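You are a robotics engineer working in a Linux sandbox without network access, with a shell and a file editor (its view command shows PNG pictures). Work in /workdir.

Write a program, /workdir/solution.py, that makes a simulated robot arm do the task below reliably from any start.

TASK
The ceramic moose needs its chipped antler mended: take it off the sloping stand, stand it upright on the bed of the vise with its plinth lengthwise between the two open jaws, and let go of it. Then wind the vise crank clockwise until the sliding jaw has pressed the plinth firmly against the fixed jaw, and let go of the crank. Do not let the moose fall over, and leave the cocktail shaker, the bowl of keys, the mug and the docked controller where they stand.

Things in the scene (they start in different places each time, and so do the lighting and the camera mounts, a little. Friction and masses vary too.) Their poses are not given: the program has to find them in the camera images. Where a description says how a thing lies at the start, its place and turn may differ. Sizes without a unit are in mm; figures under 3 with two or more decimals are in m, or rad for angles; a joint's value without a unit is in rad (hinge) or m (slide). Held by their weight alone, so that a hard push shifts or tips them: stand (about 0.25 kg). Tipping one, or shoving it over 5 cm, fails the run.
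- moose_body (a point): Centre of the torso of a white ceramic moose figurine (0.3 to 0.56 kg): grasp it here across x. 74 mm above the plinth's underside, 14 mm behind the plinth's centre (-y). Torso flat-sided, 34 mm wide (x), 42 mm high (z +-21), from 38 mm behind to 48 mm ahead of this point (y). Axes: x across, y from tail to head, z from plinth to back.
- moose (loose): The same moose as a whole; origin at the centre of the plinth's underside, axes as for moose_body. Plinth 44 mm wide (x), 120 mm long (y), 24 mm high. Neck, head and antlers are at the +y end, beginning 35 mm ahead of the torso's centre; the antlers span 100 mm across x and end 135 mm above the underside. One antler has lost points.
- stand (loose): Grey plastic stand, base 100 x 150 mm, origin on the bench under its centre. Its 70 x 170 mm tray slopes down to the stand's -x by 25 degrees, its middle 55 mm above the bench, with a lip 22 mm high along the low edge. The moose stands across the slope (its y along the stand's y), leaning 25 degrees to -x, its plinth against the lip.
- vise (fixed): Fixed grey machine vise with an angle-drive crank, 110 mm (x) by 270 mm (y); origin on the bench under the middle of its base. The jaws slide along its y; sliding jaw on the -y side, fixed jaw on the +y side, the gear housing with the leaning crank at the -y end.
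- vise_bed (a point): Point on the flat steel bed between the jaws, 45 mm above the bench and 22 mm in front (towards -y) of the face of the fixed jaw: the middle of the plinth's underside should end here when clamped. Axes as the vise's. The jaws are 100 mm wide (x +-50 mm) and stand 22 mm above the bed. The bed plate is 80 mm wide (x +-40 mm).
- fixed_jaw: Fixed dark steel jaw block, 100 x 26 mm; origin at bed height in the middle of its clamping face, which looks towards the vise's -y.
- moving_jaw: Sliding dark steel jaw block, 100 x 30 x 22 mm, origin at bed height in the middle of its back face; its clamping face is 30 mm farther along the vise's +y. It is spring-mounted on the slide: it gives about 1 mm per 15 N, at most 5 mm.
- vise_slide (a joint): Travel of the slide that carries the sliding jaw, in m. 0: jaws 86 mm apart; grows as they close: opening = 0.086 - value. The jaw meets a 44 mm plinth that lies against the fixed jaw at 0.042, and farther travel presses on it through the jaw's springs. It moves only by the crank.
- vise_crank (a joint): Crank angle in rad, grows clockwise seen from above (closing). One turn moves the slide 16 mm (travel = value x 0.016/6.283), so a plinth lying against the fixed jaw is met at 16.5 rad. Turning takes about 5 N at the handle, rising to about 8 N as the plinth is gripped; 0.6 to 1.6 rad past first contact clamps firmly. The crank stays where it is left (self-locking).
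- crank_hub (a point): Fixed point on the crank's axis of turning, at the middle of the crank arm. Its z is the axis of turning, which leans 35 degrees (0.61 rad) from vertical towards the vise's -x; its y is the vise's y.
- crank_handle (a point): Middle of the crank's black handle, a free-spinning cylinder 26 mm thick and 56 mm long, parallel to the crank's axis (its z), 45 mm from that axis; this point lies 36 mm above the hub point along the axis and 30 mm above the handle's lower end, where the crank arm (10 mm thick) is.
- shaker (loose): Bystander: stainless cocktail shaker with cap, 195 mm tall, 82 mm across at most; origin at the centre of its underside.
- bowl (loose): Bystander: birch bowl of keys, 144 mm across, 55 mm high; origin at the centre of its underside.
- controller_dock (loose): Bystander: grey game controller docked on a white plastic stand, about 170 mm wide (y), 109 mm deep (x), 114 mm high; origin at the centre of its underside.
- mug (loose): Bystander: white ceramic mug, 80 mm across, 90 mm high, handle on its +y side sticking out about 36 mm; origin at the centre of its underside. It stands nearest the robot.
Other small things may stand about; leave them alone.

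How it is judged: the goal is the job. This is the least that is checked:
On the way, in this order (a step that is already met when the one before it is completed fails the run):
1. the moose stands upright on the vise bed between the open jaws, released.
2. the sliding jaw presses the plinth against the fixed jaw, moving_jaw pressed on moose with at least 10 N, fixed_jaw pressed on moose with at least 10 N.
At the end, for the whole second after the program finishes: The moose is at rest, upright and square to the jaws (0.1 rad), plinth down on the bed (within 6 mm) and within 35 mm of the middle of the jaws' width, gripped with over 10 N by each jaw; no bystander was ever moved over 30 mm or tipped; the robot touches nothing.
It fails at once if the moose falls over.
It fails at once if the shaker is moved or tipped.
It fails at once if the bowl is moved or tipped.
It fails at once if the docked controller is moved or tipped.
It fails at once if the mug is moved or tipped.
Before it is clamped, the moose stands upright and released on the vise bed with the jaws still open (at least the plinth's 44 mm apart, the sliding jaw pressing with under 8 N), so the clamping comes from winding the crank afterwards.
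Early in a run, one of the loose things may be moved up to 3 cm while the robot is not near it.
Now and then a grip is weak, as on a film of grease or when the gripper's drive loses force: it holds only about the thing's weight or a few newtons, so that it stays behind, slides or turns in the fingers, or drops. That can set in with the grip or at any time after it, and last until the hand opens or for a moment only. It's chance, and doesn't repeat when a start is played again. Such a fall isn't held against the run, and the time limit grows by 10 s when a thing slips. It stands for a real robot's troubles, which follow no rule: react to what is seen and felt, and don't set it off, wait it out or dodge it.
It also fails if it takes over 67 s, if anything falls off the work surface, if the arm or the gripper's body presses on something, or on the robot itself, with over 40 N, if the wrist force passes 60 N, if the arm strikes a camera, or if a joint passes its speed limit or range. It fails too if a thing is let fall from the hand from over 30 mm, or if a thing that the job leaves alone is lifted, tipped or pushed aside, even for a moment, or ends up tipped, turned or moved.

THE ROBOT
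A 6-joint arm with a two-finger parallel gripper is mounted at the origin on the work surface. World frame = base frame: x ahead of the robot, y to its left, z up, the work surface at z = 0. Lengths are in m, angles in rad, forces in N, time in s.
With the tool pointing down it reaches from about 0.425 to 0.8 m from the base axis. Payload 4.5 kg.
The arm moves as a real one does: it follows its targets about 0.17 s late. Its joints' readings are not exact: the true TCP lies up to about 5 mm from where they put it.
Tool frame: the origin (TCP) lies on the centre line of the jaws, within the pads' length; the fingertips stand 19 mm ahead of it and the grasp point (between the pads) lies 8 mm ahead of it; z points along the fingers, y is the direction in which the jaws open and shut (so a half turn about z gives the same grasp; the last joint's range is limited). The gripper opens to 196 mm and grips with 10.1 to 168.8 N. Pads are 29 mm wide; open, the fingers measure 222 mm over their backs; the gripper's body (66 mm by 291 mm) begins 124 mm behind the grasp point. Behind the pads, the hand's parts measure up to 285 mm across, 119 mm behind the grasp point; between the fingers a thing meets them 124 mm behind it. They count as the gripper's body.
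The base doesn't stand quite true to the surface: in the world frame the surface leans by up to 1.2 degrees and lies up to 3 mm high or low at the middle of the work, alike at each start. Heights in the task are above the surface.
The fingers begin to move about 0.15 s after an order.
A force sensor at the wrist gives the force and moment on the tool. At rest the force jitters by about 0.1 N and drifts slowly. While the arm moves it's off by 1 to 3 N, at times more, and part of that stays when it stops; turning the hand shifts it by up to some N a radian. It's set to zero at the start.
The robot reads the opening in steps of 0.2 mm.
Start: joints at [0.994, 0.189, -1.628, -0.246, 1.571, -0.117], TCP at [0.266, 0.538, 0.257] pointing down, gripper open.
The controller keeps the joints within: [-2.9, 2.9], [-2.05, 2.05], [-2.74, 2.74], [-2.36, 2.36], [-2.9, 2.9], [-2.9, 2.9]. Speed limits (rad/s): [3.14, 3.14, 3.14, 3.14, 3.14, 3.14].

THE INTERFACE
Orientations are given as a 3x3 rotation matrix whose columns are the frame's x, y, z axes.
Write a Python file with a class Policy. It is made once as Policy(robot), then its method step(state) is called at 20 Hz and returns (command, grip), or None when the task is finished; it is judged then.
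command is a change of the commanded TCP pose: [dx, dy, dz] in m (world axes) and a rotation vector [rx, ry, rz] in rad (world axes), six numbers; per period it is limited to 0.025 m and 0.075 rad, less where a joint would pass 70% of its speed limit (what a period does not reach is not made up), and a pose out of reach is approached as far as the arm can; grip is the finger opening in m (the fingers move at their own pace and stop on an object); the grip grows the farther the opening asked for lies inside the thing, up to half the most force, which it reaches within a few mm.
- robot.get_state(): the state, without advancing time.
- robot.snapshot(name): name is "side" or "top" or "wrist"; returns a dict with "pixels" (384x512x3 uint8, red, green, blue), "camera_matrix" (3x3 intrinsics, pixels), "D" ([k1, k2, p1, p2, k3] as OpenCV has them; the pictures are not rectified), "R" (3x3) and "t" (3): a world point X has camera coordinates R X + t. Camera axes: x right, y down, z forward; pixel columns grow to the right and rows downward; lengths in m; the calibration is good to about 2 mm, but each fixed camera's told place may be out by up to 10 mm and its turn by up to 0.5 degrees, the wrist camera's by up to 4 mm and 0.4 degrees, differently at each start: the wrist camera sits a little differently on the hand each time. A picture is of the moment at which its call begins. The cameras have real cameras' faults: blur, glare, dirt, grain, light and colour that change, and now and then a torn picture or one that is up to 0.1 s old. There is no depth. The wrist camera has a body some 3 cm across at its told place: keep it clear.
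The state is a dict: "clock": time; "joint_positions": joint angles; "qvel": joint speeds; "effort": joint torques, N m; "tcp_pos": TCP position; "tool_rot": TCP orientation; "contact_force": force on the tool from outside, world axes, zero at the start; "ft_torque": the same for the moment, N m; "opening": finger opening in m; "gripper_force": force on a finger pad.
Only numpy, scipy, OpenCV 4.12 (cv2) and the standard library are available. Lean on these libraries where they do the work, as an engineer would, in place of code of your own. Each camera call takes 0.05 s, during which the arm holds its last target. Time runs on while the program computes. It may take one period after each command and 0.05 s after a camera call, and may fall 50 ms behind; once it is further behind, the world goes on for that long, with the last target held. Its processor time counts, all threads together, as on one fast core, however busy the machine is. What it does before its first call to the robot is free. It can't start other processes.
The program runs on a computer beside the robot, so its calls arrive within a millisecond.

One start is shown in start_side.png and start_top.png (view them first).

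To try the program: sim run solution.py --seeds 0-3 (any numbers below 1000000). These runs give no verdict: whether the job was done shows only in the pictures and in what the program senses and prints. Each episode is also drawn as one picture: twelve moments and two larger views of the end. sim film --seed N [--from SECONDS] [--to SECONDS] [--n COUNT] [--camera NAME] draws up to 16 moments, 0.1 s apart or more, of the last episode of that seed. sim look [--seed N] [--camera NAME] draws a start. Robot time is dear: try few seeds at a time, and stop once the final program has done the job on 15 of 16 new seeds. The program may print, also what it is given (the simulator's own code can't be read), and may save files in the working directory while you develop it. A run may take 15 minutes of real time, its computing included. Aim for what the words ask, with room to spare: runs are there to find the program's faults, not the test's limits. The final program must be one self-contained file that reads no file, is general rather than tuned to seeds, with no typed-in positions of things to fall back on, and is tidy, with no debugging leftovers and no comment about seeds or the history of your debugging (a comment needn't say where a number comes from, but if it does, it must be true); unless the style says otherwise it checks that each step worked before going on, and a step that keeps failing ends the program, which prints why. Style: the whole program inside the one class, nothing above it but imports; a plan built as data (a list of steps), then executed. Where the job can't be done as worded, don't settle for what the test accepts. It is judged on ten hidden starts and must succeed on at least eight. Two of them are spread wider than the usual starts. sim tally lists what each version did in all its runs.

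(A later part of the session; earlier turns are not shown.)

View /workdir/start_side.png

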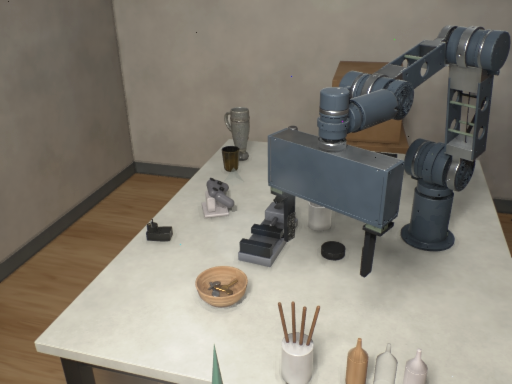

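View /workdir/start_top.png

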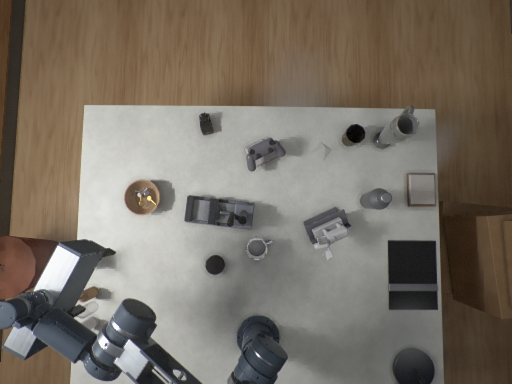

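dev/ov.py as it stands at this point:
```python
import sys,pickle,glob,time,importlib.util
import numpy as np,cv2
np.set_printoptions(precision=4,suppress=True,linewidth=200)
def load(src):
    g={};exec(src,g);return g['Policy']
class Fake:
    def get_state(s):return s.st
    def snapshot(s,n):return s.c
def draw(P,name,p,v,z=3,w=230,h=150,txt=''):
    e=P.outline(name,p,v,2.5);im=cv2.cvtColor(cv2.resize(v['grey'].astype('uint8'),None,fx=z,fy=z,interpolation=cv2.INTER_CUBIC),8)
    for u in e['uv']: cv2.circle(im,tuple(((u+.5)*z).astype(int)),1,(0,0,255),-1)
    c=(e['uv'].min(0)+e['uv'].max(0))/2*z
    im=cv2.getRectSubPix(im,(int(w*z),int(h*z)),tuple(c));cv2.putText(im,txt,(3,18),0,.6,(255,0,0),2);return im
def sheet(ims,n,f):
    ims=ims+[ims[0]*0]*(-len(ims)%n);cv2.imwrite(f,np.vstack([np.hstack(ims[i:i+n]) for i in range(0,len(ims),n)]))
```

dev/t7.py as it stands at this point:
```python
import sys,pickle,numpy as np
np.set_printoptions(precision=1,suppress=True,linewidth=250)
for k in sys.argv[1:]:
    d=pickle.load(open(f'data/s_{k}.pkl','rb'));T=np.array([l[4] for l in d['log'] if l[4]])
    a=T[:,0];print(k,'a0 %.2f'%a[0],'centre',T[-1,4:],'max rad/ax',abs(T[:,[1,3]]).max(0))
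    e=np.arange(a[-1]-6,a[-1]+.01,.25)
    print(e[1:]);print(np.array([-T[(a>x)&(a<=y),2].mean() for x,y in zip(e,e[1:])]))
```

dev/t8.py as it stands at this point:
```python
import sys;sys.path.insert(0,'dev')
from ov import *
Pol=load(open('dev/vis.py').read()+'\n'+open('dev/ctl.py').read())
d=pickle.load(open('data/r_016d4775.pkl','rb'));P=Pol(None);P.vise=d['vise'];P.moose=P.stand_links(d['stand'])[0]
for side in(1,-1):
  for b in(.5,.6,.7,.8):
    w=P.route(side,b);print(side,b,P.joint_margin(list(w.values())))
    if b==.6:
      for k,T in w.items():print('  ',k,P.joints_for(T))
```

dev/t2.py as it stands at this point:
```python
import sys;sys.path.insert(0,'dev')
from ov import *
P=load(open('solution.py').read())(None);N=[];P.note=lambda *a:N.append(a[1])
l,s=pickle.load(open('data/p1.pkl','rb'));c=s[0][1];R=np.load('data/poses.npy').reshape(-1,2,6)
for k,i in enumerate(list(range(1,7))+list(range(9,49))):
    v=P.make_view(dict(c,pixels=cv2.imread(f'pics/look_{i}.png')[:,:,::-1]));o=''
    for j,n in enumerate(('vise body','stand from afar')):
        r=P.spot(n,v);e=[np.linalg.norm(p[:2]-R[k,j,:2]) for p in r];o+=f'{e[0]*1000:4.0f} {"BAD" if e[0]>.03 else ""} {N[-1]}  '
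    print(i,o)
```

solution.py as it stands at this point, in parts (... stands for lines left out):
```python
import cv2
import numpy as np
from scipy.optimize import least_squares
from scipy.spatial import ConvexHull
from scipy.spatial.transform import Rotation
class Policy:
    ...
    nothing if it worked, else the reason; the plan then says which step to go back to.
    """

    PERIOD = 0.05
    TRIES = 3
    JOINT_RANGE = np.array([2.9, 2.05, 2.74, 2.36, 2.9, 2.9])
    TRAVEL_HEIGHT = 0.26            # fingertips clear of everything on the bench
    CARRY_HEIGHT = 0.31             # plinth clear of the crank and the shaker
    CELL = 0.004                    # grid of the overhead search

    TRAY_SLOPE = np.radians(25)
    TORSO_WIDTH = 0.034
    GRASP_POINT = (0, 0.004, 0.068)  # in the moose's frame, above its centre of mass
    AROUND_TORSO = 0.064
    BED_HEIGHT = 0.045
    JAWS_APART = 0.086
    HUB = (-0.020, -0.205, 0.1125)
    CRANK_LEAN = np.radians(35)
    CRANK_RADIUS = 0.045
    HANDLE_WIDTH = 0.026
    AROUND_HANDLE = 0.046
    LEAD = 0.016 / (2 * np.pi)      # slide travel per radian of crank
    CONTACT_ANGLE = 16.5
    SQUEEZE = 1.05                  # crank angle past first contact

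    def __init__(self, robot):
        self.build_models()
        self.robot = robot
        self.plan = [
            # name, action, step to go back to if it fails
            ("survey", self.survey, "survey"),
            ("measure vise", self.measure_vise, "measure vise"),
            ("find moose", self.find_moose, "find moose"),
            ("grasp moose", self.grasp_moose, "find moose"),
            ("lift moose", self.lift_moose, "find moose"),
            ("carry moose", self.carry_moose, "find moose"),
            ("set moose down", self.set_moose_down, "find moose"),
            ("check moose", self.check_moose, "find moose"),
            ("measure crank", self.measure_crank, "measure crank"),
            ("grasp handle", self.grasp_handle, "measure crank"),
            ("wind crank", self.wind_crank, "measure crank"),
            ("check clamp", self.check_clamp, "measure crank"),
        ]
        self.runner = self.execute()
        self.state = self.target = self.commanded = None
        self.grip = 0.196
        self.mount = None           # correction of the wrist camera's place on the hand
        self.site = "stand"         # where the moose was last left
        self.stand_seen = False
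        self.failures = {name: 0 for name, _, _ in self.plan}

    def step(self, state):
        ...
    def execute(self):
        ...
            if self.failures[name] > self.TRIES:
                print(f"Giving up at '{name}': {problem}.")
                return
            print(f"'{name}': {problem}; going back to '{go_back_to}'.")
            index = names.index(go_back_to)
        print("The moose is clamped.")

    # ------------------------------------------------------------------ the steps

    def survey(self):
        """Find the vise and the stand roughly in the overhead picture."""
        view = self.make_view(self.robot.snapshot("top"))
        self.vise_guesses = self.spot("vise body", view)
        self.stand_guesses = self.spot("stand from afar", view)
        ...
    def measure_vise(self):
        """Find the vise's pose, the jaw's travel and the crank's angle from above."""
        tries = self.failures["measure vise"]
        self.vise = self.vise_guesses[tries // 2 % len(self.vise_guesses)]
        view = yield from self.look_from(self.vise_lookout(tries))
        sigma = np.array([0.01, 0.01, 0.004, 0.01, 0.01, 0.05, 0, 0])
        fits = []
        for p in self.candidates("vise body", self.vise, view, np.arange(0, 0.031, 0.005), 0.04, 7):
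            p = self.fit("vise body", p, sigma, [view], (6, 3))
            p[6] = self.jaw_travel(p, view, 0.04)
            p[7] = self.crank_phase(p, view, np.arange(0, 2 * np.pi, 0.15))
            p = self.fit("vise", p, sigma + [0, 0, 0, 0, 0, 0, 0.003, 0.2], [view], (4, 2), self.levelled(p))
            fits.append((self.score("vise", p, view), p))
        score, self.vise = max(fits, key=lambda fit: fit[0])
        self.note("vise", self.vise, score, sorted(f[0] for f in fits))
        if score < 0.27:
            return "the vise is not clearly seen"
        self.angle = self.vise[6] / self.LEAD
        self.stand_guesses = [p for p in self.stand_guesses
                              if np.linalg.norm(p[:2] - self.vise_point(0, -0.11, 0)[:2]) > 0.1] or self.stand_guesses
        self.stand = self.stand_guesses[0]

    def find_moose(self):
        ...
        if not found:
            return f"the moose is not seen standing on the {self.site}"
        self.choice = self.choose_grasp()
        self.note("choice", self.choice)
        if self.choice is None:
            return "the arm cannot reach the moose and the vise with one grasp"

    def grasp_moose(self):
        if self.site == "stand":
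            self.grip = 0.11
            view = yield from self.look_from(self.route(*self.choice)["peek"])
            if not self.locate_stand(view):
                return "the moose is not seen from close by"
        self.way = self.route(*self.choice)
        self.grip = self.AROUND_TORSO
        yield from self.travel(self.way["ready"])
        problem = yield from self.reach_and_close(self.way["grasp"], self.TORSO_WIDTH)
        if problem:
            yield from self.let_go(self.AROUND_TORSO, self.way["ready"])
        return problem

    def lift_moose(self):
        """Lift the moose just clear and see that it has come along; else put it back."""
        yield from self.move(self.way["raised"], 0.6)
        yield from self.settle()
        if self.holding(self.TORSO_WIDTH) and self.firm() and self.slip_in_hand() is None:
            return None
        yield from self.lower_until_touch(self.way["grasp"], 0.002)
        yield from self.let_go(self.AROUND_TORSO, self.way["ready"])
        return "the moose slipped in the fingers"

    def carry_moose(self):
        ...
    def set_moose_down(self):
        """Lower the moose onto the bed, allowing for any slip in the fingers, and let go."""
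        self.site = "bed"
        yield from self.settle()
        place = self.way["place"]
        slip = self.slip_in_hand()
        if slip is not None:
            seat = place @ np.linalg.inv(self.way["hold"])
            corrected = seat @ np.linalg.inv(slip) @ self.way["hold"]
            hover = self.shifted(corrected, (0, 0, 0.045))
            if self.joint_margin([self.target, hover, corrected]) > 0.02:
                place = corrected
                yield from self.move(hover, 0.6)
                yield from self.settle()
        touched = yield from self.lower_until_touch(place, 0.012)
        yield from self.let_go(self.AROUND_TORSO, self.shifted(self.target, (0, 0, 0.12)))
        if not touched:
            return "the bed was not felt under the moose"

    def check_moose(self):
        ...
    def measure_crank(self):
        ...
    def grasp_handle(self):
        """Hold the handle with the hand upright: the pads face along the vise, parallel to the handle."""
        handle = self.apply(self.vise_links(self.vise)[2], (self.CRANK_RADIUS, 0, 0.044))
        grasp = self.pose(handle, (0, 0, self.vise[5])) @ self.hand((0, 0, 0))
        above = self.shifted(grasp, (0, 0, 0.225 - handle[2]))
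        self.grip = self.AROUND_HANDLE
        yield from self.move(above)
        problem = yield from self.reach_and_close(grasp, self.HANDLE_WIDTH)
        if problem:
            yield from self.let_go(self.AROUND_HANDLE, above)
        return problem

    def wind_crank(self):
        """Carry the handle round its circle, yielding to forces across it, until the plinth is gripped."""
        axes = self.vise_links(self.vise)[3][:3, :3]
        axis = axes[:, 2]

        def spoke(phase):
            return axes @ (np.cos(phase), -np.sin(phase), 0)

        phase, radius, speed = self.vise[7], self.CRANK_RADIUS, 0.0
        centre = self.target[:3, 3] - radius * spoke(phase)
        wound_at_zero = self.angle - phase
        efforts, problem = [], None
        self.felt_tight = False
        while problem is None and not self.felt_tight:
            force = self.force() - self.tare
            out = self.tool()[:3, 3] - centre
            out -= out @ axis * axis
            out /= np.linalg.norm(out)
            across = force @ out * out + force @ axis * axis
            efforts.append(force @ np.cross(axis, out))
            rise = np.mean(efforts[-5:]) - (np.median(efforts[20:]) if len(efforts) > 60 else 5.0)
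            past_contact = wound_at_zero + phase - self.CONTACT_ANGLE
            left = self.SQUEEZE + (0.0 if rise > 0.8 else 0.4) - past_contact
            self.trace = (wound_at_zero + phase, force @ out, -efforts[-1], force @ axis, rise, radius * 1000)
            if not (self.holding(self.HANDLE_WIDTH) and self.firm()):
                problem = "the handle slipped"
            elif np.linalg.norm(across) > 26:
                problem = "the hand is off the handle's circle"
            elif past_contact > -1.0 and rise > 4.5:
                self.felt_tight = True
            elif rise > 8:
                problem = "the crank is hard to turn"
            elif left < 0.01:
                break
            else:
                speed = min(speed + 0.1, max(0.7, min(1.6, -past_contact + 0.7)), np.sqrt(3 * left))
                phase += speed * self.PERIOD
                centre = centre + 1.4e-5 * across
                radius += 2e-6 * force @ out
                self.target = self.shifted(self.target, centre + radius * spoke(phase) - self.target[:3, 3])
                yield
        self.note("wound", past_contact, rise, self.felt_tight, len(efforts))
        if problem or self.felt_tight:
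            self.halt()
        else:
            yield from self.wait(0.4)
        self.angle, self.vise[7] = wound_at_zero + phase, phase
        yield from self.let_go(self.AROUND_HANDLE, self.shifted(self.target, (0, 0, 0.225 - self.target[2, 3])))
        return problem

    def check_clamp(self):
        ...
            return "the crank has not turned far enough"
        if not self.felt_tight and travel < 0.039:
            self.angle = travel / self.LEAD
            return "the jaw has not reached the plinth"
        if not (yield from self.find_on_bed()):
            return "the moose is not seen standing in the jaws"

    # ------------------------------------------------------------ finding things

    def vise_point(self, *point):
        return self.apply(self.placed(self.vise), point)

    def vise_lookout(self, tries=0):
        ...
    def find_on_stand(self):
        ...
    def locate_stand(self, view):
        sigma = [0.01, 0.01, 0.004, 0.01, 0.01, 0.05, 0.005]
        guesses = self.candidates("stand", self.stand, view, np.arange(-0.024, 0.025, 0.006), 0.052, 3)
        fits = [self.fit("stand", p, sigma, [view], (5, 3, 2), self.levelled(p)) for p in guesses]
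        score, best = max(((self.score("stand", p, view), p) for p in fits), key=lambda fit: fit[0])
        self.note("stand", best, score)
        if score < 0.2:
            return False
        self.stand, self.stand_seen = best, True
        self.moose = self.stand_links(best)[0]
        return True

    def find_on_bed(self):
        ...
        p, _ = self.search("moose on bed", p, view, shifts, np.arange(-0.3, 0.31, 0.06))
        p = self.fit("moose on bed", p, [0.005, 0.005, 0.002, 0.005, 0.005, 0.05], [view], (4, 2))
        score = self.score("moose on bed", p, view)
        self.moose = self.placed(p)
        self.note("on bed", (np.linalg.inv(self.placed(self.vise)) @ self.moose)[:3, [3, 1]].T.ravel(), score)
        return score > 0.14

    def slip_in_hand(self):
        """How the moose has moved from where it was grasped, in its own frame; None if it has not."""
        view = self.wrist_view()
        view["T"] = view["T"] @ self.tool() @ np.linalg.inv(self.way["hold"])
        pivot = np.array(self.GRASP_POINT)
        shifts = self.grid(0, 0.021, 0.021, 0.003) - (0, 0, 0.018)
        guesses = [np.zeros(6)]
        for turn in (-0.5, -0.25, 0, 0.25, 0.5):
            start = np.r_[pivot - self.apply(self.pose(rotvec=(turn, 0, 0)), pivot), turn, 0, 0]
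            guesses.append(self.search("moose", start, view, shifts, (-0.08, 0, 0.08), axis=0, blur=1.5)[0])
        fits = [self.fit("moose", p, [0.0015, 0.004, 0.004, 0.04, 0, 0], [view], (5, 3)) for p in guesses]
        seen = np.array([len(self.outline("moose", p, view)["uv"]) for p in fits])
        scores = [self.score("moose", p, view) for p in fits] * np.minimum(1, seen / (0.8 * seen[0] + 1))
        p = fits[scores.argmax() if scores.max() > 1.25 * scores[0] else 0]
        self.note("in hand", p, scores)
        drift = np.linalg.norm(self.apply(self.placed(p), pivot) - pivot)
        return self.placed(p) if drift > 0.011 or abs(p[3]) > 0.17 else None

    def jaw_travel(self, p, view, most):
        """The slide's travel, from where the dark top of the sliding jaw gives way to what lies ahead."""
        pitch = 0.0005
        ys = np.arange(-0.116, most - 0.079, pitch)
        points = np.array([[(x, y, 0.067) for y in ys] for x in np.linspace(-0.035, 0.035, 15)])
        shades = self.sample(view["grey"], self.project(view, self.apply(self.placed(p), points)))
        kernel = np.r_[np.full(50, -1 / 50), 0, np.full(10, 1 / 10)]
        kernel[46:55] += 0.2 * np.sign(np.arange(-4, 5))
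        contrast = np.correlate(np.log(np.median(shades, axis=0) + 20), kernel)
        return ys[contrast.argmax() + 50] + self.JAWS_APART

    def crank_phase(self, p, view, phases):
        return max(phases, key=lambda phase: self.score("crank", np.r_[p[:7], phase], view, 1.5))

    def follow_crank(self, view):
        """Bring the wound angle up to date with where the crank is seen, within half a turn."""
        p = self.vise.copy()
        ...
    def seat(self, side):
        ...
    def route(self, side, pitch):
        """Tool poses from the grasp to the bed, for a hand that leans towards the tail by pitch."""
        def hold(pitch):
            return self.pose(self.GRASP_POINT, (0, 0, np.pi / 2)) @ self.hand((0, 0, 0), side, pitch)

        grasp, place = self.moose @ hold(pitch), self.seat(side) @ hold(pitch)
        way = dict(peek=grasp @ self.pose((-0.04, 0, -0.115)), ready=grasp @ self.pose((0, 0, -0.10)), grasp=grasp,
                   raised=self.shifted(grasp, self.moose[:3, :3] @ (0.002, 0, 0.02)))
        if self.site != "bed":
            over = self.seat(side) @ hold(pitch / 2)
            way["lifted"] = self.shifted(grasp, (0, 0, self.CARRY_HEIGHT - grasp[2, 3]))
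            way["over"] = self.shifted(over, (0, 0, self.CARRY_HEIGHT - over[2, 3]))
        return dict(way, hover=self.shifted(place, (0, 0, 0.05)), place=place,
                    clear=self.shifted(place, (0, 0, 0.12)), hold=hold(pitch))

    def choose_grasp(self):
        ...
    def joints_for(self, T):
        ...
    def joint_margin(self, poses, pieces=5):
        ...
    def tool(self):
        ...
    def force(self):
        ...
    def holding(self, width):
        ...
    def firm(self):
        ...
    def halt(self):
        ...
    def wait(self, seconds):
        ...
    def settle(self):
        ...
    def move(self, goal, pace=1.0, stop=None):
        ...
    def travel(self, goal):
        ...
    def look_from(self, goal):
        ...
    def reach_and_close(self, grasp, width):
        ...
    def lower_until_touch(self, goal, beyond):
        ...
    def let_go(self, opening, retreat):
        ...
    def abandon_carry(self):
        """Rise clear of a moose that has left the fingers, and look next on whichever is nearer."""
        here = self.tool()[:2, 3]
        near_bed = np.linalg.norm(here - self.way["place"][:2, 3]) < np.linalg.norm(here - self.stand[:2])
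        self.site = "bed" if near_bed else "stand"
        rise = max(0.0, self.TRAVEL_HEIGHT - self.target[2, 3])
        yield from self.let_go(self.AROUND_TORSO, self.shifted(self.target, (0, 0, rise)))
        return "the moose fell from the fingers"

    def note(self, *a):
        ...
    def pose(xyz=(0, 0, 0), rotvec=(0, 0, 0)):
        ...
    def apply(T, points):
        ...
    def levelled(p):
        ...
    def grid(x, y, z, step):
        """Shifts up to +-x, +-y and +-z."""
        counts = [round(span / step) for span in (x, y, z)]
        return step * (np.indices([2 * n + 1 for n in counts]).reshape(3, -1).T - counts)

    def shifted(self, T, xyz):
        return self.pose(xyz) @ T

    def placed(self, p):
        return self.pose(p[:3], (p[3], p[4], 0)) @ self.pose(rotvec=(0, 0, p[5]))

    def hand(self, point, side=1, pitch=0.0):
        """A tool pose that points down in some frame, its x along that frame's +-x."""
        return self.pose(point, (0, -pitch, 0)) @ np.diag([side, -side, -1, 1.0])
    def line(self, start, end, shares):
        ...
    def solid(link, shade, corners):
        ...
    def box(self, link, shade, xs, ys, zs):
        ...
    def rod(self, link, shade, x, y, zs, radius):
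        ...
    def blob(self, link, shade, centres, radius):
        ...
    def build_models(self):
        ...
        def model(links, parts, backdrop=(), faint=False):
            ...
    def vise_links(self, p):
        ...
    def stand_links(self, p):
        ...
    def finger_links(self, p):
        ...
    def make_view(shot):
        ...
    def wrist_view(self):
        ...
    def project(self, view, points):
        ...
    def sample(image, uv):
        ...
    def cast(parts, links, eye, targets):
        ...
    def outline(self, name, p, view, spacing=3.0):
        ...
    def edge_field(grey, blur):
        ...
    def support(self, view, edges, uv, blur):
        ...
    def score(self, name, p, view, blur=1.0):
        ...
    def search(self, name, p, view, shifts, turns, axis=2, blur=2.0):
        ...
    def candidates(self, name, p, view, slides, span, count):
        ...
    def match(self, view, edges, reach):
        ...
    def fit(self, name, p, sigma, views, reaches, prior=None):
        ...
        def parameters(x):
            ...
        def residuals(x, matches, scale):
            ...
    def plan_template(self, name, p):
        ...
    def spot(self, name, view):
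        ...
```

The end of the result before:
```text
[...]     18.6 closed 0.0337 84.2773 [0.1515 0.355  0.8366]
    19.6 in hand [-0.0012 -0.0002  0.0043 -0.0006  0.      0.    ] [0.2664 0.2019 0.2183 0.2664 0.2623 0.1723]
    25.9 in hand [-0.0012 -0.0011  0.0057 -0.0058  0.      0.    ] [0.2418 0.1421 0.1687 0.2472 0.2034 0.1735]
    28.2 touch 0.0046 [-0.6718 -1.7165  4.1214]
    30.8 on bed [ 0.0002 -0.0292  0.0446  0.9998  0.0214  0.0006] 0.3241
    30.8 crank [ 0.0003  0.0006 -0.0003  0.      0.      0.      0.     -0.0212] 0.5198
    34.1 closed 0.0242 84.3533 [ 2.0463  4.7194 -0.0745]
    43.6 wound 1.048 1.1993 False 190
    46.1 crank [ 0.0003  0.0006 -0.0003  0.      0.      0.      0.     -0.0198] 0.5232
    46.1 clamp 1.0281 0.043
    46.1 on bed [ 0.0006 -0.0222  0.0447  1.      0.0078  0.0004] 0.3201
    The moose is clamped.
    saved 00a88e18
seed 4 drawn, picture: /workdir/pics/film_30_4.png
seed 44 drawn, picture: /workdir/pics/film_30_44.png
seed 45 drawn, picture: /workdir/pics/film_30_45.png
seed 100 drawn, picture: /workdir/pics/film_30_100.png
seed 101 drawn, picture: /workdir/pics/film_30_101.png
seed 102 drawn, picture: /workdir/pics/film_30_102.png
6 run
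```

```bash
cd /workdir; cat > dev/t9.py <<'E'
import sys;sys.path.insert(0,'dev')
from ov import *
Pol=load(open('solution.py').read());ims=[]
for f in sorted(glob.glob('data/s_*')):
    d=pickle.load(open(f,'rb'));r=Fake();P=Pol(r);P.mount=d['mount']
    S=[s for s in d['shots'] if s[3]=='lift moose'];V=[]
    P.state=S[0][1];M=P.stand_links(d['stand'])[0];hold=np.linalg.inv(M)@P.tool();hold[0,3]=0
    for s in S[:2]:
        P.state,r.c=s[1:3];v=P.wrist_view();v['T']=v['T']@P.tool()@np.linalg.inv(hold);V.append(v)
    e=P.outline('moose',np.zeros(6),V[0],2)
    off=np.arange(-3,3.1)[None,:,None]*e['normal'][:,None]
    def prof(v,dz=0,turn=0):
        uv=P.project(v,P.apply(P.pose((0,0,.068+dz),(turn,0,0))@P.pose((0,0,-.068)),e['points']))
        F=P.sample(P.edge_field(v['grey'],1.),uv[:,None]+off);return F.ravel()
    a=prof(V[0]);c=lambda b:a@b/np.linalg.norm(a)/np.linalg.norm(b)
    print(f,np.array([c(prof(V[1],dz)) for dz in(0,-.003,-.006,-.01,-.02)]),np.array([c(prof(V[1],0,t)) for t in(.05,.1,-.1)]),S[1][1]['contact_force']-S[0][1]['contact_force'])
    ims+=[v['grey'][60:260,150:420].astype('uint8') for v in V]
d=pickle.load(open('data/s_016d4775.pkl','rb'));P.mount=d['mount']
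for s in [d['shots'][1]]+[s for s in d['shots'] if s[3]=='measure crank']:
    P.state,r.c=s[1:3];v=P.wrist_view();print(np.array([P.score('crank',np.r_[d['vise'][:7],a],v,1.5) for a in np.arange(5.3,6.2,.05)]).round(2));ims.append(v['grey'][20:220,200:470].astype('uint8'))
sheet(ims,6,'m.png')
E
python3 dev/t9.py;python3 dev/t7.py 0117ea1c 016d4775 00b75acd ff807e6d 01024ee4 00a88e18
```

View /workdir/m.png

View /workdir/pics/film_30_44.png

```text
data/s_00a88e18.pkl [0.9385 0.8045 0.5969 0.4636 0.3542] [0.1971 0.1277 0.2299] [ 0.0834 -0.4932 -6.34  ]
data/s_00b75acd.pkl [0.9601 0.8547 0.6392 0.3748 0.2126] [0.0925 0.0799 0.0736] [-0.3332  0.1421 -3.445 ]
data/s_01024ee4.pkl [0.9408 0.8255 0.5907 0.4841 0.354 ] [0.1613 0.1138 0.1694] [  2.2538   1.7675 -12.7268]
data/s_0117ea1c.pkl [0.9412 0.7772 0.5353 0.3918 0.3152] [0.085  0.0988 0.1059] [-0.6844  0.1112 -5.2067]
data/s_016d4775.pkl [0.7031 0.5992 0.4707 0.3819 0.2197] [0.5991 0.4893 0.7268] [ 1.1258  0.2038 -2.7437]
data/s_ff807e6d.pkl [0.9493 0.7786 0.5423 0.4293 0.2395] [0.1842 0.0938 0.1527] [-0.0468 -0.5821 -2.6165]
[0.11 0.11 0.21 0.33 0.39 0.46 0.55 0.55 0.39 0.28 0.34 0.46 0.33 0.26 0.19 0.08 0.08 0.08 0.08]
[0.12 0.12 0.2  0.27 0.28 0.38 0.51 0.54 0.39 0.25 0.3  0.38 0.29 0.23 0.19 0.09 0.09 0.08 0.1 ]
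0117ea1c a0 6.88 centre [ 2.3 44.5] max rad/ax [ 5.7 13.1]
[11.8 12.  12.3 12.5 12.8 13.  13.3 13.5 13.8 14.  14.3 14.5 14.8 15.  15.3 15.5 15.8 16.  16.3 16.5 16.8 17.  17.3 17.5]
[4.4 4.7 5.5 5.1 4.9 5.3 5.2 5.5 5.5 5.6 5.3 5.  5.2 5.4 5.  4.7 4.7 4.4 4.4 4.7 5.3 6.  6.7 7.1]
016d4775 a0 8.21 centre [ 1.9 45. ] max rad/ax [ 5.2 11.7]
[11.8 12.  12.3 12.5 12.8 13.  13.3 13.5 13.8 14.  14.3 14.5 14.8 15.  15.3 15.5 15.8 16.  16.3 16.5 16.8 17.  17.3 17.5]
[4.3 4.9 4.9 5.  5.  5.5 5.1 5.5 5.2 5.3 5.4 5.4 5.5 5.  5.1 4.7 4.7 4.8 4.5 4.7 5.3 5.9 6.2 6.7]
00b75acd a0 4.69 centre [ 1.6 44.8] max rad/ax [ 6.6 12.1]
[11.8 12.  12.3 12.5 12.8 13.  13.3 13.5 13.8 14.  14.3 14.5 14.8 15.  15.3 15.5 15.8 16.  16.3 16.5 16.8 17.  17.3 17.5]
[4.8 5.  4.4 4.8 5.  5.3 5.2 5.3 5.2 5.2 5.6 5.5 5.2 5.1 5.4 5.1 5.  4.6 4.6 4.7 5.1 5.8 6.2 6.5]
ff807e6d a0 5.25 centre [ 1.5 44.7] max rad/ax [ 4.8 11.9]
[11.8 12.  12.3 12.5 12.8 13.  13.3 13.5 13.8 14.  14.3 14.5 14.8 15.  15.3 15.5 15.8 16.  16.3 16.5 16.8 17.  17.3 17.5]
[4.5 5.  4.9 5.5 5.  5.1 5.5 5.  5.3 5.3 5.7 5.7 5.  5.5 5.  5.4 4.8 4.8 4.5 4.3 4.8 5.4 5.7 6.4]
01024ee4 a0 -0.67 centre [ 3.1 44.7] max rad/ax [6.6 8.4]
[11.8 12.  12.3 12.5 12.8 13.  13.3 13.5 13.8 14.  14.3 14.5 14.8 15.  15.3 15.5 15.8 16.  16.3 16.5 16.8 17.  17.3 17.5]
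[4.8 5.  4.9 5.1 5.3 5.4 5.6 5.7 5.6 5.5 5.3 5.  5.1 4.7 4.8 4.4 4.6 4.6 5.  5.4 5.9 6.8 7.3 7.9]
00a88e18 a0 4.97 centre [ 1.2 44.7] max rad/ax [ 5.8 13.4]
[11.8 12.  12.3 12.5 12.8 13.  13.3 13.5 13.8 14.  14.3 14.5 14.8 15.  15.3 15.5 15.8 16.  16.3 16.5 16.8 17.  17.3 17.5]
[4.4 4.7 4.4 4.7 5.1 4.9 4.8 5.2 5.  5.5 5.4 5.2 5.6 5.  5.3 5.5 5.3 4.8 4.4 4.3 4.6 4.8 5.4 6.2]
```

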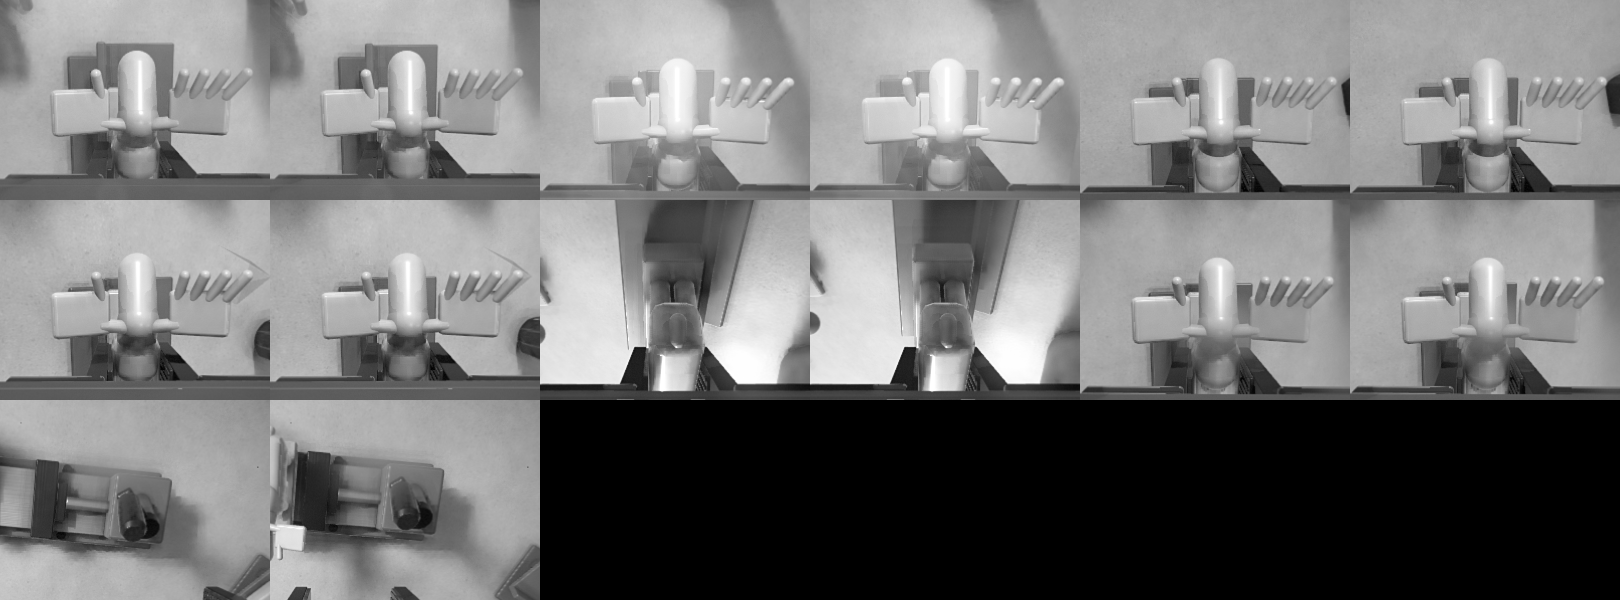

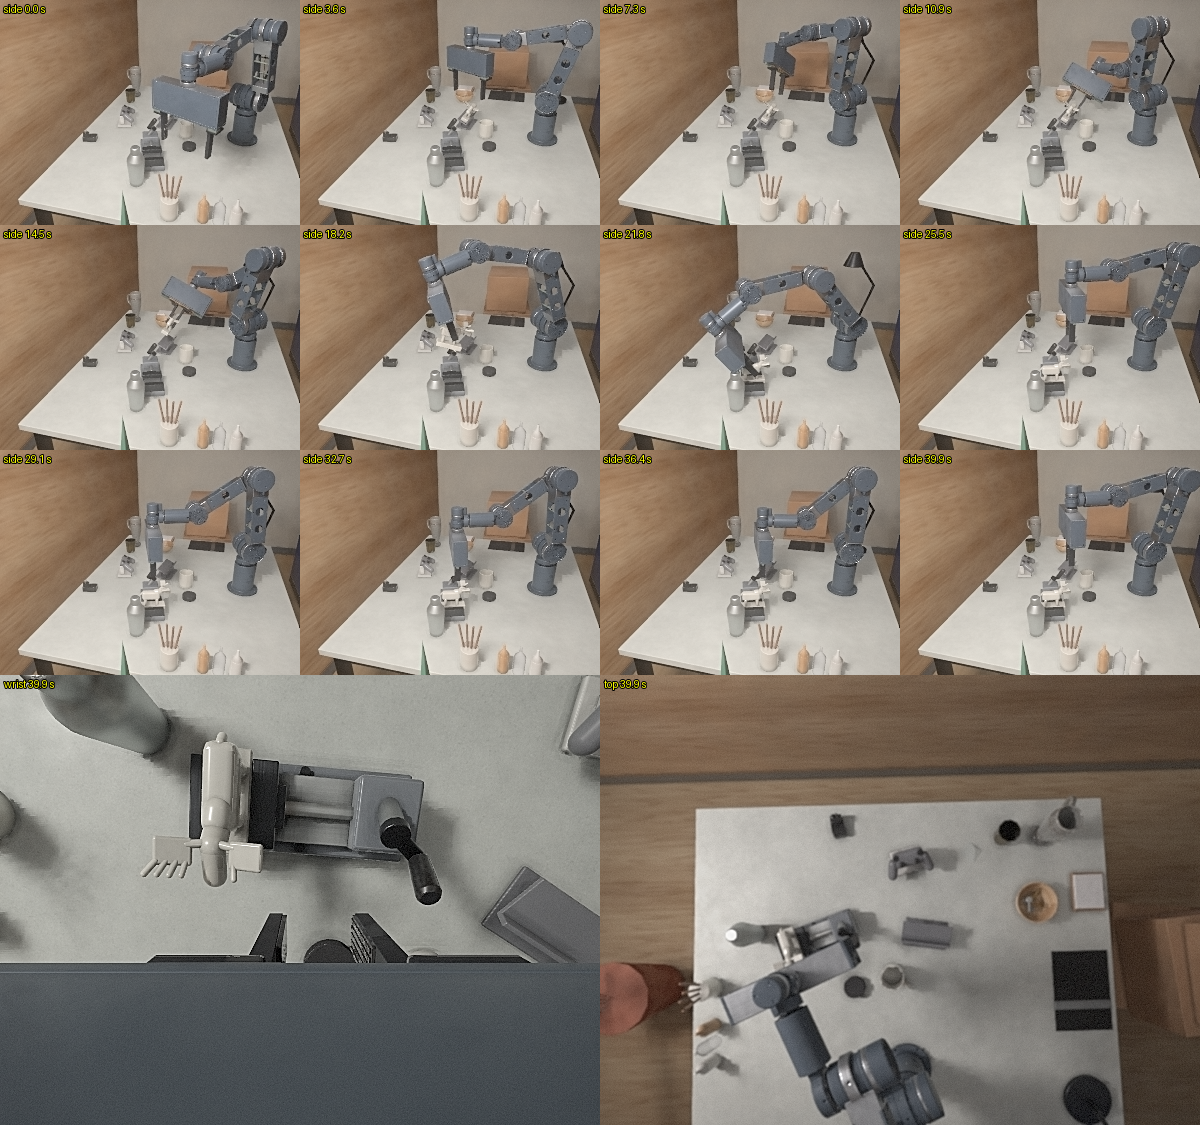

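```bash
cd /workdir; cat > dev/ed.py <<'E'
s=open('solution.py').read()
def rep(a,b):
    global s
    assert s.count(a)==1,a
    s=s.replace(a,b)
def between(a,b,new):
    global s
    i=s.index(a);j=s.index(b,i);s=s[:i]+new+s[j:]
def save(): open('solution.py','w').write(s)
E
python3 - <<'E'
exec(open('dev/ed.py').read())
rep('''            ("grasp moose", self.grasp_moose, "find moose"),
            ("lift moose", self.lift_moose, "find moose"),
''','''            ("look closely", self.look_closely, "find moose"),
            ("grasp moose", self.grasp_moose, "look closely"),
            ("lift moose", self.lift_moose, "look closely"),
''')
rep("SQUEEZE = 1.05 ","SQUEEZE = 1.2  ")
between('        fits = []\n        for p in self.candidates("vise body"','            p = self.fit("vise", p','''        bodies, fits = [], []
        for p in self.candidates("vise body", self.vise, view, np.arange(0, 0.031, 0.005), 0.04, 7):
            p = self.fit("vise body", p, sigma, [view], (6, 3))
            if all(np.linalg.norm(p[:2] - other[:2]) > 0.002 for other in bodies):
                bodies.append(p)
        for p in bodies:
            p[6] = self.jaw_travel(p, view, 0.04)
            p[7] = self.crank_phase(p, view)
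''')
between("    def crank_phase","    # ---------------------------------------------------------",'''    def crank_phase(self, p, view):
        """The crank's phase, within half a turn of the one in p."""
        phases = p[7] + np.linspace(-np.pi, np.pi, 90, endpoint=False)
        return max(phases, key=lambda phase: self.score("crank", np.r_[p[:7], phase], view, 1.5))

    def follow_crank(self, view):
        """Bring the crank's phase, and the angle wound so far, up to date with where it is seen."""
        p = np.r_[self.vise[:7], self.crank_phase(self.vise, view)]
        p = self.fit("crank", p, [0.001, 0.001, 0.001, 0, 0, 0, 0, 0.2], [view], (3, 2))
        score = self.score("crank", p, view)
        self.note("crank", p[7] - self.vise[7], score)
        if score < 0.25:
            return False
        if self.crank_touched:
            self.angle += p[7] - self.vise[7]
        self.vise[6:] = min(self.angle, self.CONTACT_ANGLE) * self.LEAD, p[7]
        return True

''')
rep("        self.stand_seen = False\n","        self.stand_seen = self.crank_touched = self.felt_tight = False\n")
rep("        self.grip = self.AROUND_HANDLE\n        yield from self.move(above)\n","        self.grip = self.AROUND_HANDLE\n        yield from self.move(above)\n        self.crank_touched = True\n")
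between("    def grasp_moose","        self.way = self.route",'''    def look_closely(self):
        """Measure the moose again with the arm nearly as it will be for the grasp."""
        if self.site == "stand":
            self.grip = 0.11
            found = self.locate_stand((yield from self.look_from(self.route(*self.choice)["peek"])))
        else:
            found = yield from self.find_on_bed()
        if not found:
            return "the moose is not seen from close by"

    def grasp_moose(self):
''')
rep('''        yield from self.move(self.way["raised"], 0.6)
        yield from self.settle()
        if self.holding(self.TORSO_WIDTH) and self.firm() and self.slip_in_hand() is None:''','''        before = self.wrist_view()
        before["T"] = before["T"] @ self.tool() @ np.linalg.inv(self.way["hold"])
        yield from self.move(self.way["raised"], 0.6)
        yield from self.settle()
        if self.holding(self.TORSO_WIDTH) and self.firm() and not self.slid(before, self.wrist_view()):''')
between('        """Lower the moose onto the bed, allowing','        yield from self.let_go(self.AROUND_TORSO, self.shifted(self.target, (0, 0, 0.12)))','''        """Feel for the bed from high enough to allow for a moose that has slid down, and let go."""
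        self.site = "bed"
        yield from self.settle()
        touched = yield from self.lower_until_touch(self.way["place"], 0.012)
''')
between("    def slip_in_hand","    def jaw_travel",'''    def slid(self, before, after):
        """Whether the moose has moved in the hand between two wrist views, the first in its own frame."""
        edges = self.outline("moose", np.zeros(6), before, 2.0)
        band = np.arange(-3, 4)[:, None] * edges["normal"][:, None]

        def signature(field, drop):
            values = self.sample(field, self.project(before, edges["points"] - (0, 0, drop))[:, None] + band)
            return values.ravel() / np.linalg.norm(values)

        first, second = (self.edge_field(view["grey"], 1.0) for view in (before, after))
        alike = [signature(first, 0) @ signature(second, drop) for drop in np.arange(0, 0.022, 0.003)]
        self.note("alike", np.array(alike))
        return alike[0] < max(0.4, *alike[2:])

''')
between("        def hold(pitch):","        way = dict(",'''        point = self.GRASP_POINT + np.array([0, 0, 0.024 * abs(pitch)])  # keeps a leaning hand's body as high

        def hold(lean):
            return self.pose(point, (0, 0, np.pi / 2)) @ self.hand((0, 0, 0), side, lean)

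        grasp, place = self.moose @ hold(pitch), self.seat(side) @ hold(pitch)
''')
rep('''self.shifted(grasp, (0, 0, self.CARRY_HEIGHT - grasp[2, 3]))''','''self.at_height(grasp, self.CARRY_HEIGHT + point[2])''')
rep('''self.shifted(over, (0, 0, self.CARRY_HEIGHT - over[2, 3]))''','''self.at_height(over, self.CARRY_HEIGHT + point[2])''')
rep("CARRY_HEIGHT = 0.31             # plinth clear of the crank and the shaker","CARRY_HEIGHT = 0.24             # of the plinth: clear of the crank and the shaker\n    ABOVE_CRANK = 0.225")
rep("self.shifted(grasp, (0, 0, 0.225 - handle[2]))","self.at_height(grasp, self.ABOVE_CRANK)")
rep("self.shifted(self.target, (0, 0, 0.225 - self.target[2, 3]))","self.at_height(self.target, self.ABOVE_CRANK)")
rep('''        rise = max(0.0, self.TRAVEL_HEIGHT - self.target[2, 3])
        yield from self.let_go(self.AROUND_TORSO, self.shifted(self.target, (0, 0, rise)))''','''        height = max(self.TRAVEL_HEIGHT, self.target[2, 3])
        yield from self.let_go(self.AROUND_TORSO, self.at_height(self.target, height))''')
rep('''    def placed(self, p):''','''    def at_height(self, T, z):
        return self.shifted(T, (0, 0, z - T[2, 3]))

    def placed(self, p):''')
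rep("np.arange(-0.024, 0.025, 0.006)","np.arange(-0.03, 0.031, 0.006)")
save()
E
sed -i "/if n=='lift moose'/d" dev/log.py
cat > dev/t8.py <<'E'
import sys;sys.path.insert(0,'dev')
from ov import *
P=load(open('solution.py').read())(None);R=np.load('data/poses.npy').reshape(-1,2,6);rng=np.random.default_rng(0);out=[];t=time.time()
for k in range(300):
    v,s=R[k%46].copy()
    if k>=46:
        for p in(v,s): p[:2]+=rng.uniform(-.025,.025,2);p[5]=np.clip(p[5]+rng.uniform(-.2,.2),-.6,.6)
    P.vise=np.r_[v,.01,0];P.moose=P.stand_links(np.r_[s,0])[0];c=P.choose_grasp()
    if c is None: print('none',v[[0,1,5]],s[[0,1,5]]);continue
    out.append(c)
    H=[P.pose(P.apply(P.vise_links(np.r_[v,0,a])[2],(.045,0,.044)),(0,0,v[5]))@P.hand((0,0,0)) for a in np.arange(0,6.3,.5)]
    m=P.joint_margin([P.route(*c)['clear'],P.vise_lookout(),P.at_height(H[0],.225)]+H)
    if m<.05:print('crank',m,v[[0,1,5]])
o=np.array(out);print(time.time()-t,np.unique(o[:,1].round(2),return_counts=True),(o[:,0]<0).mean())
E
OMP_NUM_THREADS=1 python3 dev/t8.py
cat solution.py dev/log.py > dev/run.py; sim run dev/run.py --seeds 110-119 | grep -vE "choice|drawn| stand \["
```

```text
none [0.4191 0.3799 0.3666] [ 0.4514 -0.0818 -0.2999]
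4.414459943771362 (array([-0.15, -0.1 ,  0.  ,  0.05,  0.1 ,  0.15,  0.25,  0.3 ,  0.35,  0.4 ,  0.45,  0.5 ,  0.55,  0.6 ,  0.65,  0.7 ,  0.75,  0.8 ]), array([  4,   2, 250,   6,   4,   1,   3,   2,   1,   2,   4,   2,   3,   4,   1,   5,   1,   4])) 0.11705685618729098
seed 110: ran (39.97 s, 1.42 s of it while the program computed)
  peaks (forces smoothed over 0.04 s; joint_speed as a share of its limit): {'wrist_N': 10.35, 'joint_speed': 0.44}
  printed:
    3.5 vise [ 0.5046 -0.0743 -0.005   0.0084 -0.0037  0.008   0.0145  2.8392] 0.577
    11.8 closed 0.0337 84.2695 [-1.5984 -0.2697  5.298 ]
    12.8 alike [0.9352 0.8018 0.571  0.4685 0.4746 0.4698 0.4031 0.3094]
    21.0 touch -0.0002 [-1.2424  0.3359  5.3982]
    23.6 on bed [ 0.0024 -0.029   0.0444  0.9998 -0.0202  0.0002] 0.2625
    23.6 crank -0.0032 0.6467
    26.9 closed 0.0243 84.3202 [-1.3233 -1.652   1.4116]
    36.1 wound 1.1966 1.61 False 185
    38.6 crank -0.0893 0.6561
    38.6 clamp 1.1073 0.043
    38.6 on bed [ 0.0014 -0.0232  0.0445  1.      0.0038 -0.0001] 0.2493
    The moose is clamped.
    saved 0170a6f0
seed 111: ran (38.93 s, 1.28 s of it while the program computed)
  peaks (forces smoothed over 0.04 s; joint_speed as a share of its limit): {'wrist_N': 11.07, 'joint_speed': 0.32}
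  printed:
    2.4 vise [ 0.4344  0.2557 -0.0035  0.0049 -0.0007  0.1178  0.0076  0.7525] 0.5638
    9.8 closed 0.0337 84.3711 [-0.6237 -0.7287 -0.427 ]
    10.8 alike [0.951  0.917  0.854  0.7858 0.7217 0.6635 0.6217 0.5893]
    18.4 touch 0.0028 [-0.6909 -0.1756  4.0997]
    21.0 on bed [-0.0005 -0.0276  0.0438 -0.9999 -0.0163  0.0003] 0.3642
    21.0 crank 0.0369 0.5946
    24.1 closed 0.0243 84.3217 [-1.9648 -4.0222  1.6918]
    35.0 wound 1.1952 3.2686 False 219
    37.5 crank -0.148 0.6358
    37.5 clamp 1.0472 0.044
    37.5 on bed [-0.0004 -0.0218  0.044  -0.9998 -0.0193  0.0003] 0.3356
    The moose is clamped.
    saved 00318b9c
seed 112: ran (37.68 s, 1.48 s of it while the program computed)
  peaks (forces smoothed over 0.04 s; joint_speed as a share of its limit): {'wrist_N': 15.66, 'joint_speed': 0.47}
  printed:
    2.4 vise [ 0.4911  0.4025 -0.0023  0.0051  0.0041 -0.3302  0.0181 -1.9791] 0.5274
    10.7 closed 0.0337 84.2973 [-0.6425 -0.1529 -1.0047]
    11.7 alike [0.8703 0.7456 0.5796 0.4337 0.3438 0.325  0.3225 0.2908]
    19.4 touch 0.0044 [-1.4051 -0.526   6.4309]
    22.3 on bed [-0.0014 -0.0299  0.0435 -1.     -0.0072  0.0008] 0.3371
    22.3 crank 0.0043 0.5842
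    25.4 closed 0.0242 84.3635 [ 0.8343  0.196  -1.2938]
    33.7 wound 1.1906 2.1168 False 167
    36.3 crank -0.0402 0.5103
    36.3 clamp 1.1503 0.0435
    36.3 on bed [-0.0012 -0.0223  0.0437 -1.      0.0003  0.0005] 0.3192
    The moose is clamped.
    saved 0081e6e4
seed 113: ran (40.42 s, 1.52 s of it while the program computed)
  peaks (forces smoothed over 0.04 s; joint_speed as a share of its limit): {'wrist_N': 14.13, 'joint_speed': 0.55}
  printed:
    2.6 vise [ 0.6376  0.2428 -0.004   0.0028 -0.003   0.0852  0.0007 -1.6941] 0.5225
    10.7 closed 0.0337 84.3642 [-0.2547  0.4547  3.6192]
    11.7 alike [0.9436 0.8349 0.6546 0.5439 0.4882 0.433  0.3497 0.272 ]
    18.8 touch 0.0053 [-1.1726 -0.3495  5.1638]
    21.3 on bed [ 0.0008 -0.0298  0.0444  1.     -0.0025 -0.0009] 0.3049
    21.3 crank -0.0598 0.4979
    24.4 closed 0.0242 84.3494 [ 0.9159 -0.2924 -0.5754]
    36.9 wound 1.1907 4.9633 True 252
    39.0 crank -0.2789 0.651
    39.0 clamp 0.9118 0.044
    39.0 on bed [ 0.0008 -0.0225  0.0444  1.      0.0076 -0.0007] 0.2911
    The moose is clamped.
    saved 021cd5a2
seed 114: ran (41.78 s, 1.43 s of it while the program computed)
  peaks (forces smoothed over 0.04 s; joint_speed as a share of its limit): {'wrist_N': 15.83, 'joint_speed': 0.43}
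  printed:
    3.4 vise [ 0.4502 -0.0335 -0.0077  0.0105 -0.0054  0.1495  0.0034 -1.531 ] 0.4285
    11.3 closed 0.0337 84.3366 [-2.5364 -1.097   9.1173]
    12.3 alike [0.9395 0.8446 0.6502 0.4962 0.4002 0.3279 0.2722 0.2342]
    20.2 touch 0.001 [-1.3429  1.0356  4.7476]
    22.8 on bed [ 0.0008 -0.0296  0.0439  1.      0.0007  0.0009] 0.3354
    22.8 crank -0.0044 0.3828
    25.9 closed 0.0242 84.3584 [ 2.0365 -3.9362 -0.0035]
    37.8 wound 1.1933 2.1549 False 239
    40.3 crank -0.0132 0.5716
    40.3 clamp 1.1802 0.0425
    40.3 on bed [ 0.001  -0.0227  0.0437  1.      0.0001  0.0008] 0.3096
    The moose is clamped.
    saved ffd6b439
seed 115: ran (42.4 s, 1.6 s of it while the program computed)
  peaks (forces smoothed over 0.04 s; joint_speed as a share of its limit): {'wrist_N': 18.45, 'joint_speed': 0.47}
  printed:
    3.9 vise [ 0.3878 -0.1808 -0.0104  0.0109 -0.0072  0.2336  0.0015 -1.9282] 0.4977
    11.5 closed 0.0337 84.3267 [-2.1708  1.1353  7.3245]
    12.5 alike [0.9151 0.6625 0.4923 0.4456 0.3555 0.3241 0.3201 0.3062]
    20.3 touch 0.0002 [-0.941   1.0009  6.7813]
    22.9 on bed [ 0.0041 -0.0295  0.045   0.9997 -0.025   0.0006] 0.3275
    22.9 crank -0.0097 0.5269
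    26.0 closed 0.0242 84.3628 [-0.3533 -1.5474  2.1624]
    38.4 wound 1.1975 2.2735 False 249
    40.9 crank -0.06 0.6572
    40.9 clamp 1.1375 0.0425
    40.9 on bed [ 0.0045 -0.0232  0.0448  1.      0.0033 -0.0006] 0.3257
    The moose is clamped.
    saved 01603897
seed 116: ran (35.8 s, 1.4 s of it while the program computed)
  peaks (forces smoothed over 0.04 s; joint_speed as a share of its limit): {'wrist_N': 15.2, 'joint_speed': 0.56}
  printed:
    2.2 vise [ 0.5648  0.3619 -0.0024  0.0064 -0.0028  0.3214  0.0219 -0.5323] 0.4964
    10.2 closed 0.0337 84.3326 [ 0.7068  0.3152 -0.0291]
    11.1 alike [0.9394 0.8538 0.7173 0.5946 0.5092 0.4506 0.3946 0.3421]
    18.9 touch 0.0022 [-0.337  -0.6814  3.5602]
    21.5 on bed [-0.001  -0.0293  0.044   1.     -0.0039  0.0003] 0.3212
    21.5 crank -0.0055 0.5256
    24.5 closed 0.0243 84.3376 [-0.509   0.5813  0.425 ]
    31.9 wound 1.1906 2.0244 False 148
    34.4 crank -0.0784 0.611
    34.4 clamp 1.1122 0.042
    34.4 on bed [-0.0012 -0.0234  0.0447  1.     -0.0035 -0.    ] 0.2684
    The moose is clamped.
    saved 01e437fe
seed 117: ran (38.42 s, 1.47 s of it while the program computed)
  peaks (forces smoothed over 0.04 s; joint_speed as a share of its limit): {'wrist_N': 12.67, 'joint_speed': 0.59}
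  printed:
    2.2 vise [ 0.4954  0.3975 -0.0065  0.0034  0.0024 -0.0897  0.0197 -1.1198] 0.5305
    10.7 closed 0.0337 84.3759 [ 0.8579 -0.0436 -1.2701]
    11.7 alike [0.9231 0.7249 0.408  0.1955 0.1456 0.1728 0.2106 0.2054]
    20.9 touch 0.0054 [-1.6737 -1.3388  5.9428]
    23.6 on bed [-0.0054 -0.029   0.0442  1.      0.001   0.0002] 0.3406
    23.6 crank -0.0103 0.5564
    26.6 closed 0.0242 84.361 [ 0.0279  1.2822 -0.3011]
    34.5 wound 1.1917 2.3315 False 159
    37.0 crank -0.0423 0.6386
    37.0 clamp 1.1495 0.044
    37.0 on bed [-0.0051 -0.0225  0.044   1.      0.0011 -0.0005] 0.3141
    The moose is clamped.
    saved 01c28bcb
seed 118: ran (41.98 s, 1.18 s of it while the program computed)
  peaks (forces smoothed over 0.04 s; joint_speed as a share of its limit): {'wrist_N': 11.52, 'joint_speed': 0.49}
  printed:
    3.3 vise [ 0.5845 -0.0288 -0.0078  0.0084  0.0043 -0.1947  0.0079  0.8102] 0.4767
    11.8 closed 0.0337 84.2336 [-1.3594 -0.0838  4.8421]
    12.8 alike [0.9196 0.8119 0.6068 0.4362 0.3392 0.2828 0.2408 0.2142]
    21.4 touch 0.0018 [-1.5832  0.0337  5.7727]
    24.0 on bed [ 0.0005 -0.0297  0.0442  1.     -0.0021  0.0003] 0.3123
    24.0 crank 0.0707 0.523
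    27.3 closed 0.0242 84.3289 [-2.0794 -0.7869  1.7206]
    38.1 wound 1.1945 3.1611 False 217
    40.6 crank -0.0967 0.5805
    40.6 clamp 1.0978 0.044
    40.6 on bed [ 0.0004 -0.0219  0.0444  1.     -0.0028  0.0001] 0.3347
    The moose is clamped.
    saved 02f36d0d
seed 119: ran (37.9 s, 1.4 s of it while the program computed)
  peaks (forces smoothed over 0.04 s; joint_speed as a share of its limit): {'wrist_N': 13.05, 'joint_speed': 0.56}
  printed:
    2.5 vise [ 0.6401  0.2381 -0.0026  0.0079  0.0058 -0.2431  0.0155 -3.1249] 0.5723
    10.7 closed 0.0337 84.3399 [-0.7588  0.2762  2.369 ]
    11.7 alike [0.9353 0.846  0.6349 0.4534 0.3646 0.337  0.3363 0.3177]
    19.2 touch 0.0044 [-0.6549 -0.3978  5.3028]
    21.9 on bed [-0.0012 -0.0295  0.0446  1.     -0.0023  0.0002] 0.3329
    21.9 crank 0.01 0.6455
    25.1 closed 0.0242 84.3223 [ 0.6671  0.6568 -0.3819]
    34.0 wound 1.1955 2.0471 False 180
    36.5 crank -0.0589 0.6329
    36.5 clamp 1.1367 0.042
    36.5 on bed [-0.0001 -0.0222  0.0445  1.     -0.0078  0.0004] 0.2877
    The moose is clamped.
    saved 025a5ce5
10 run
```

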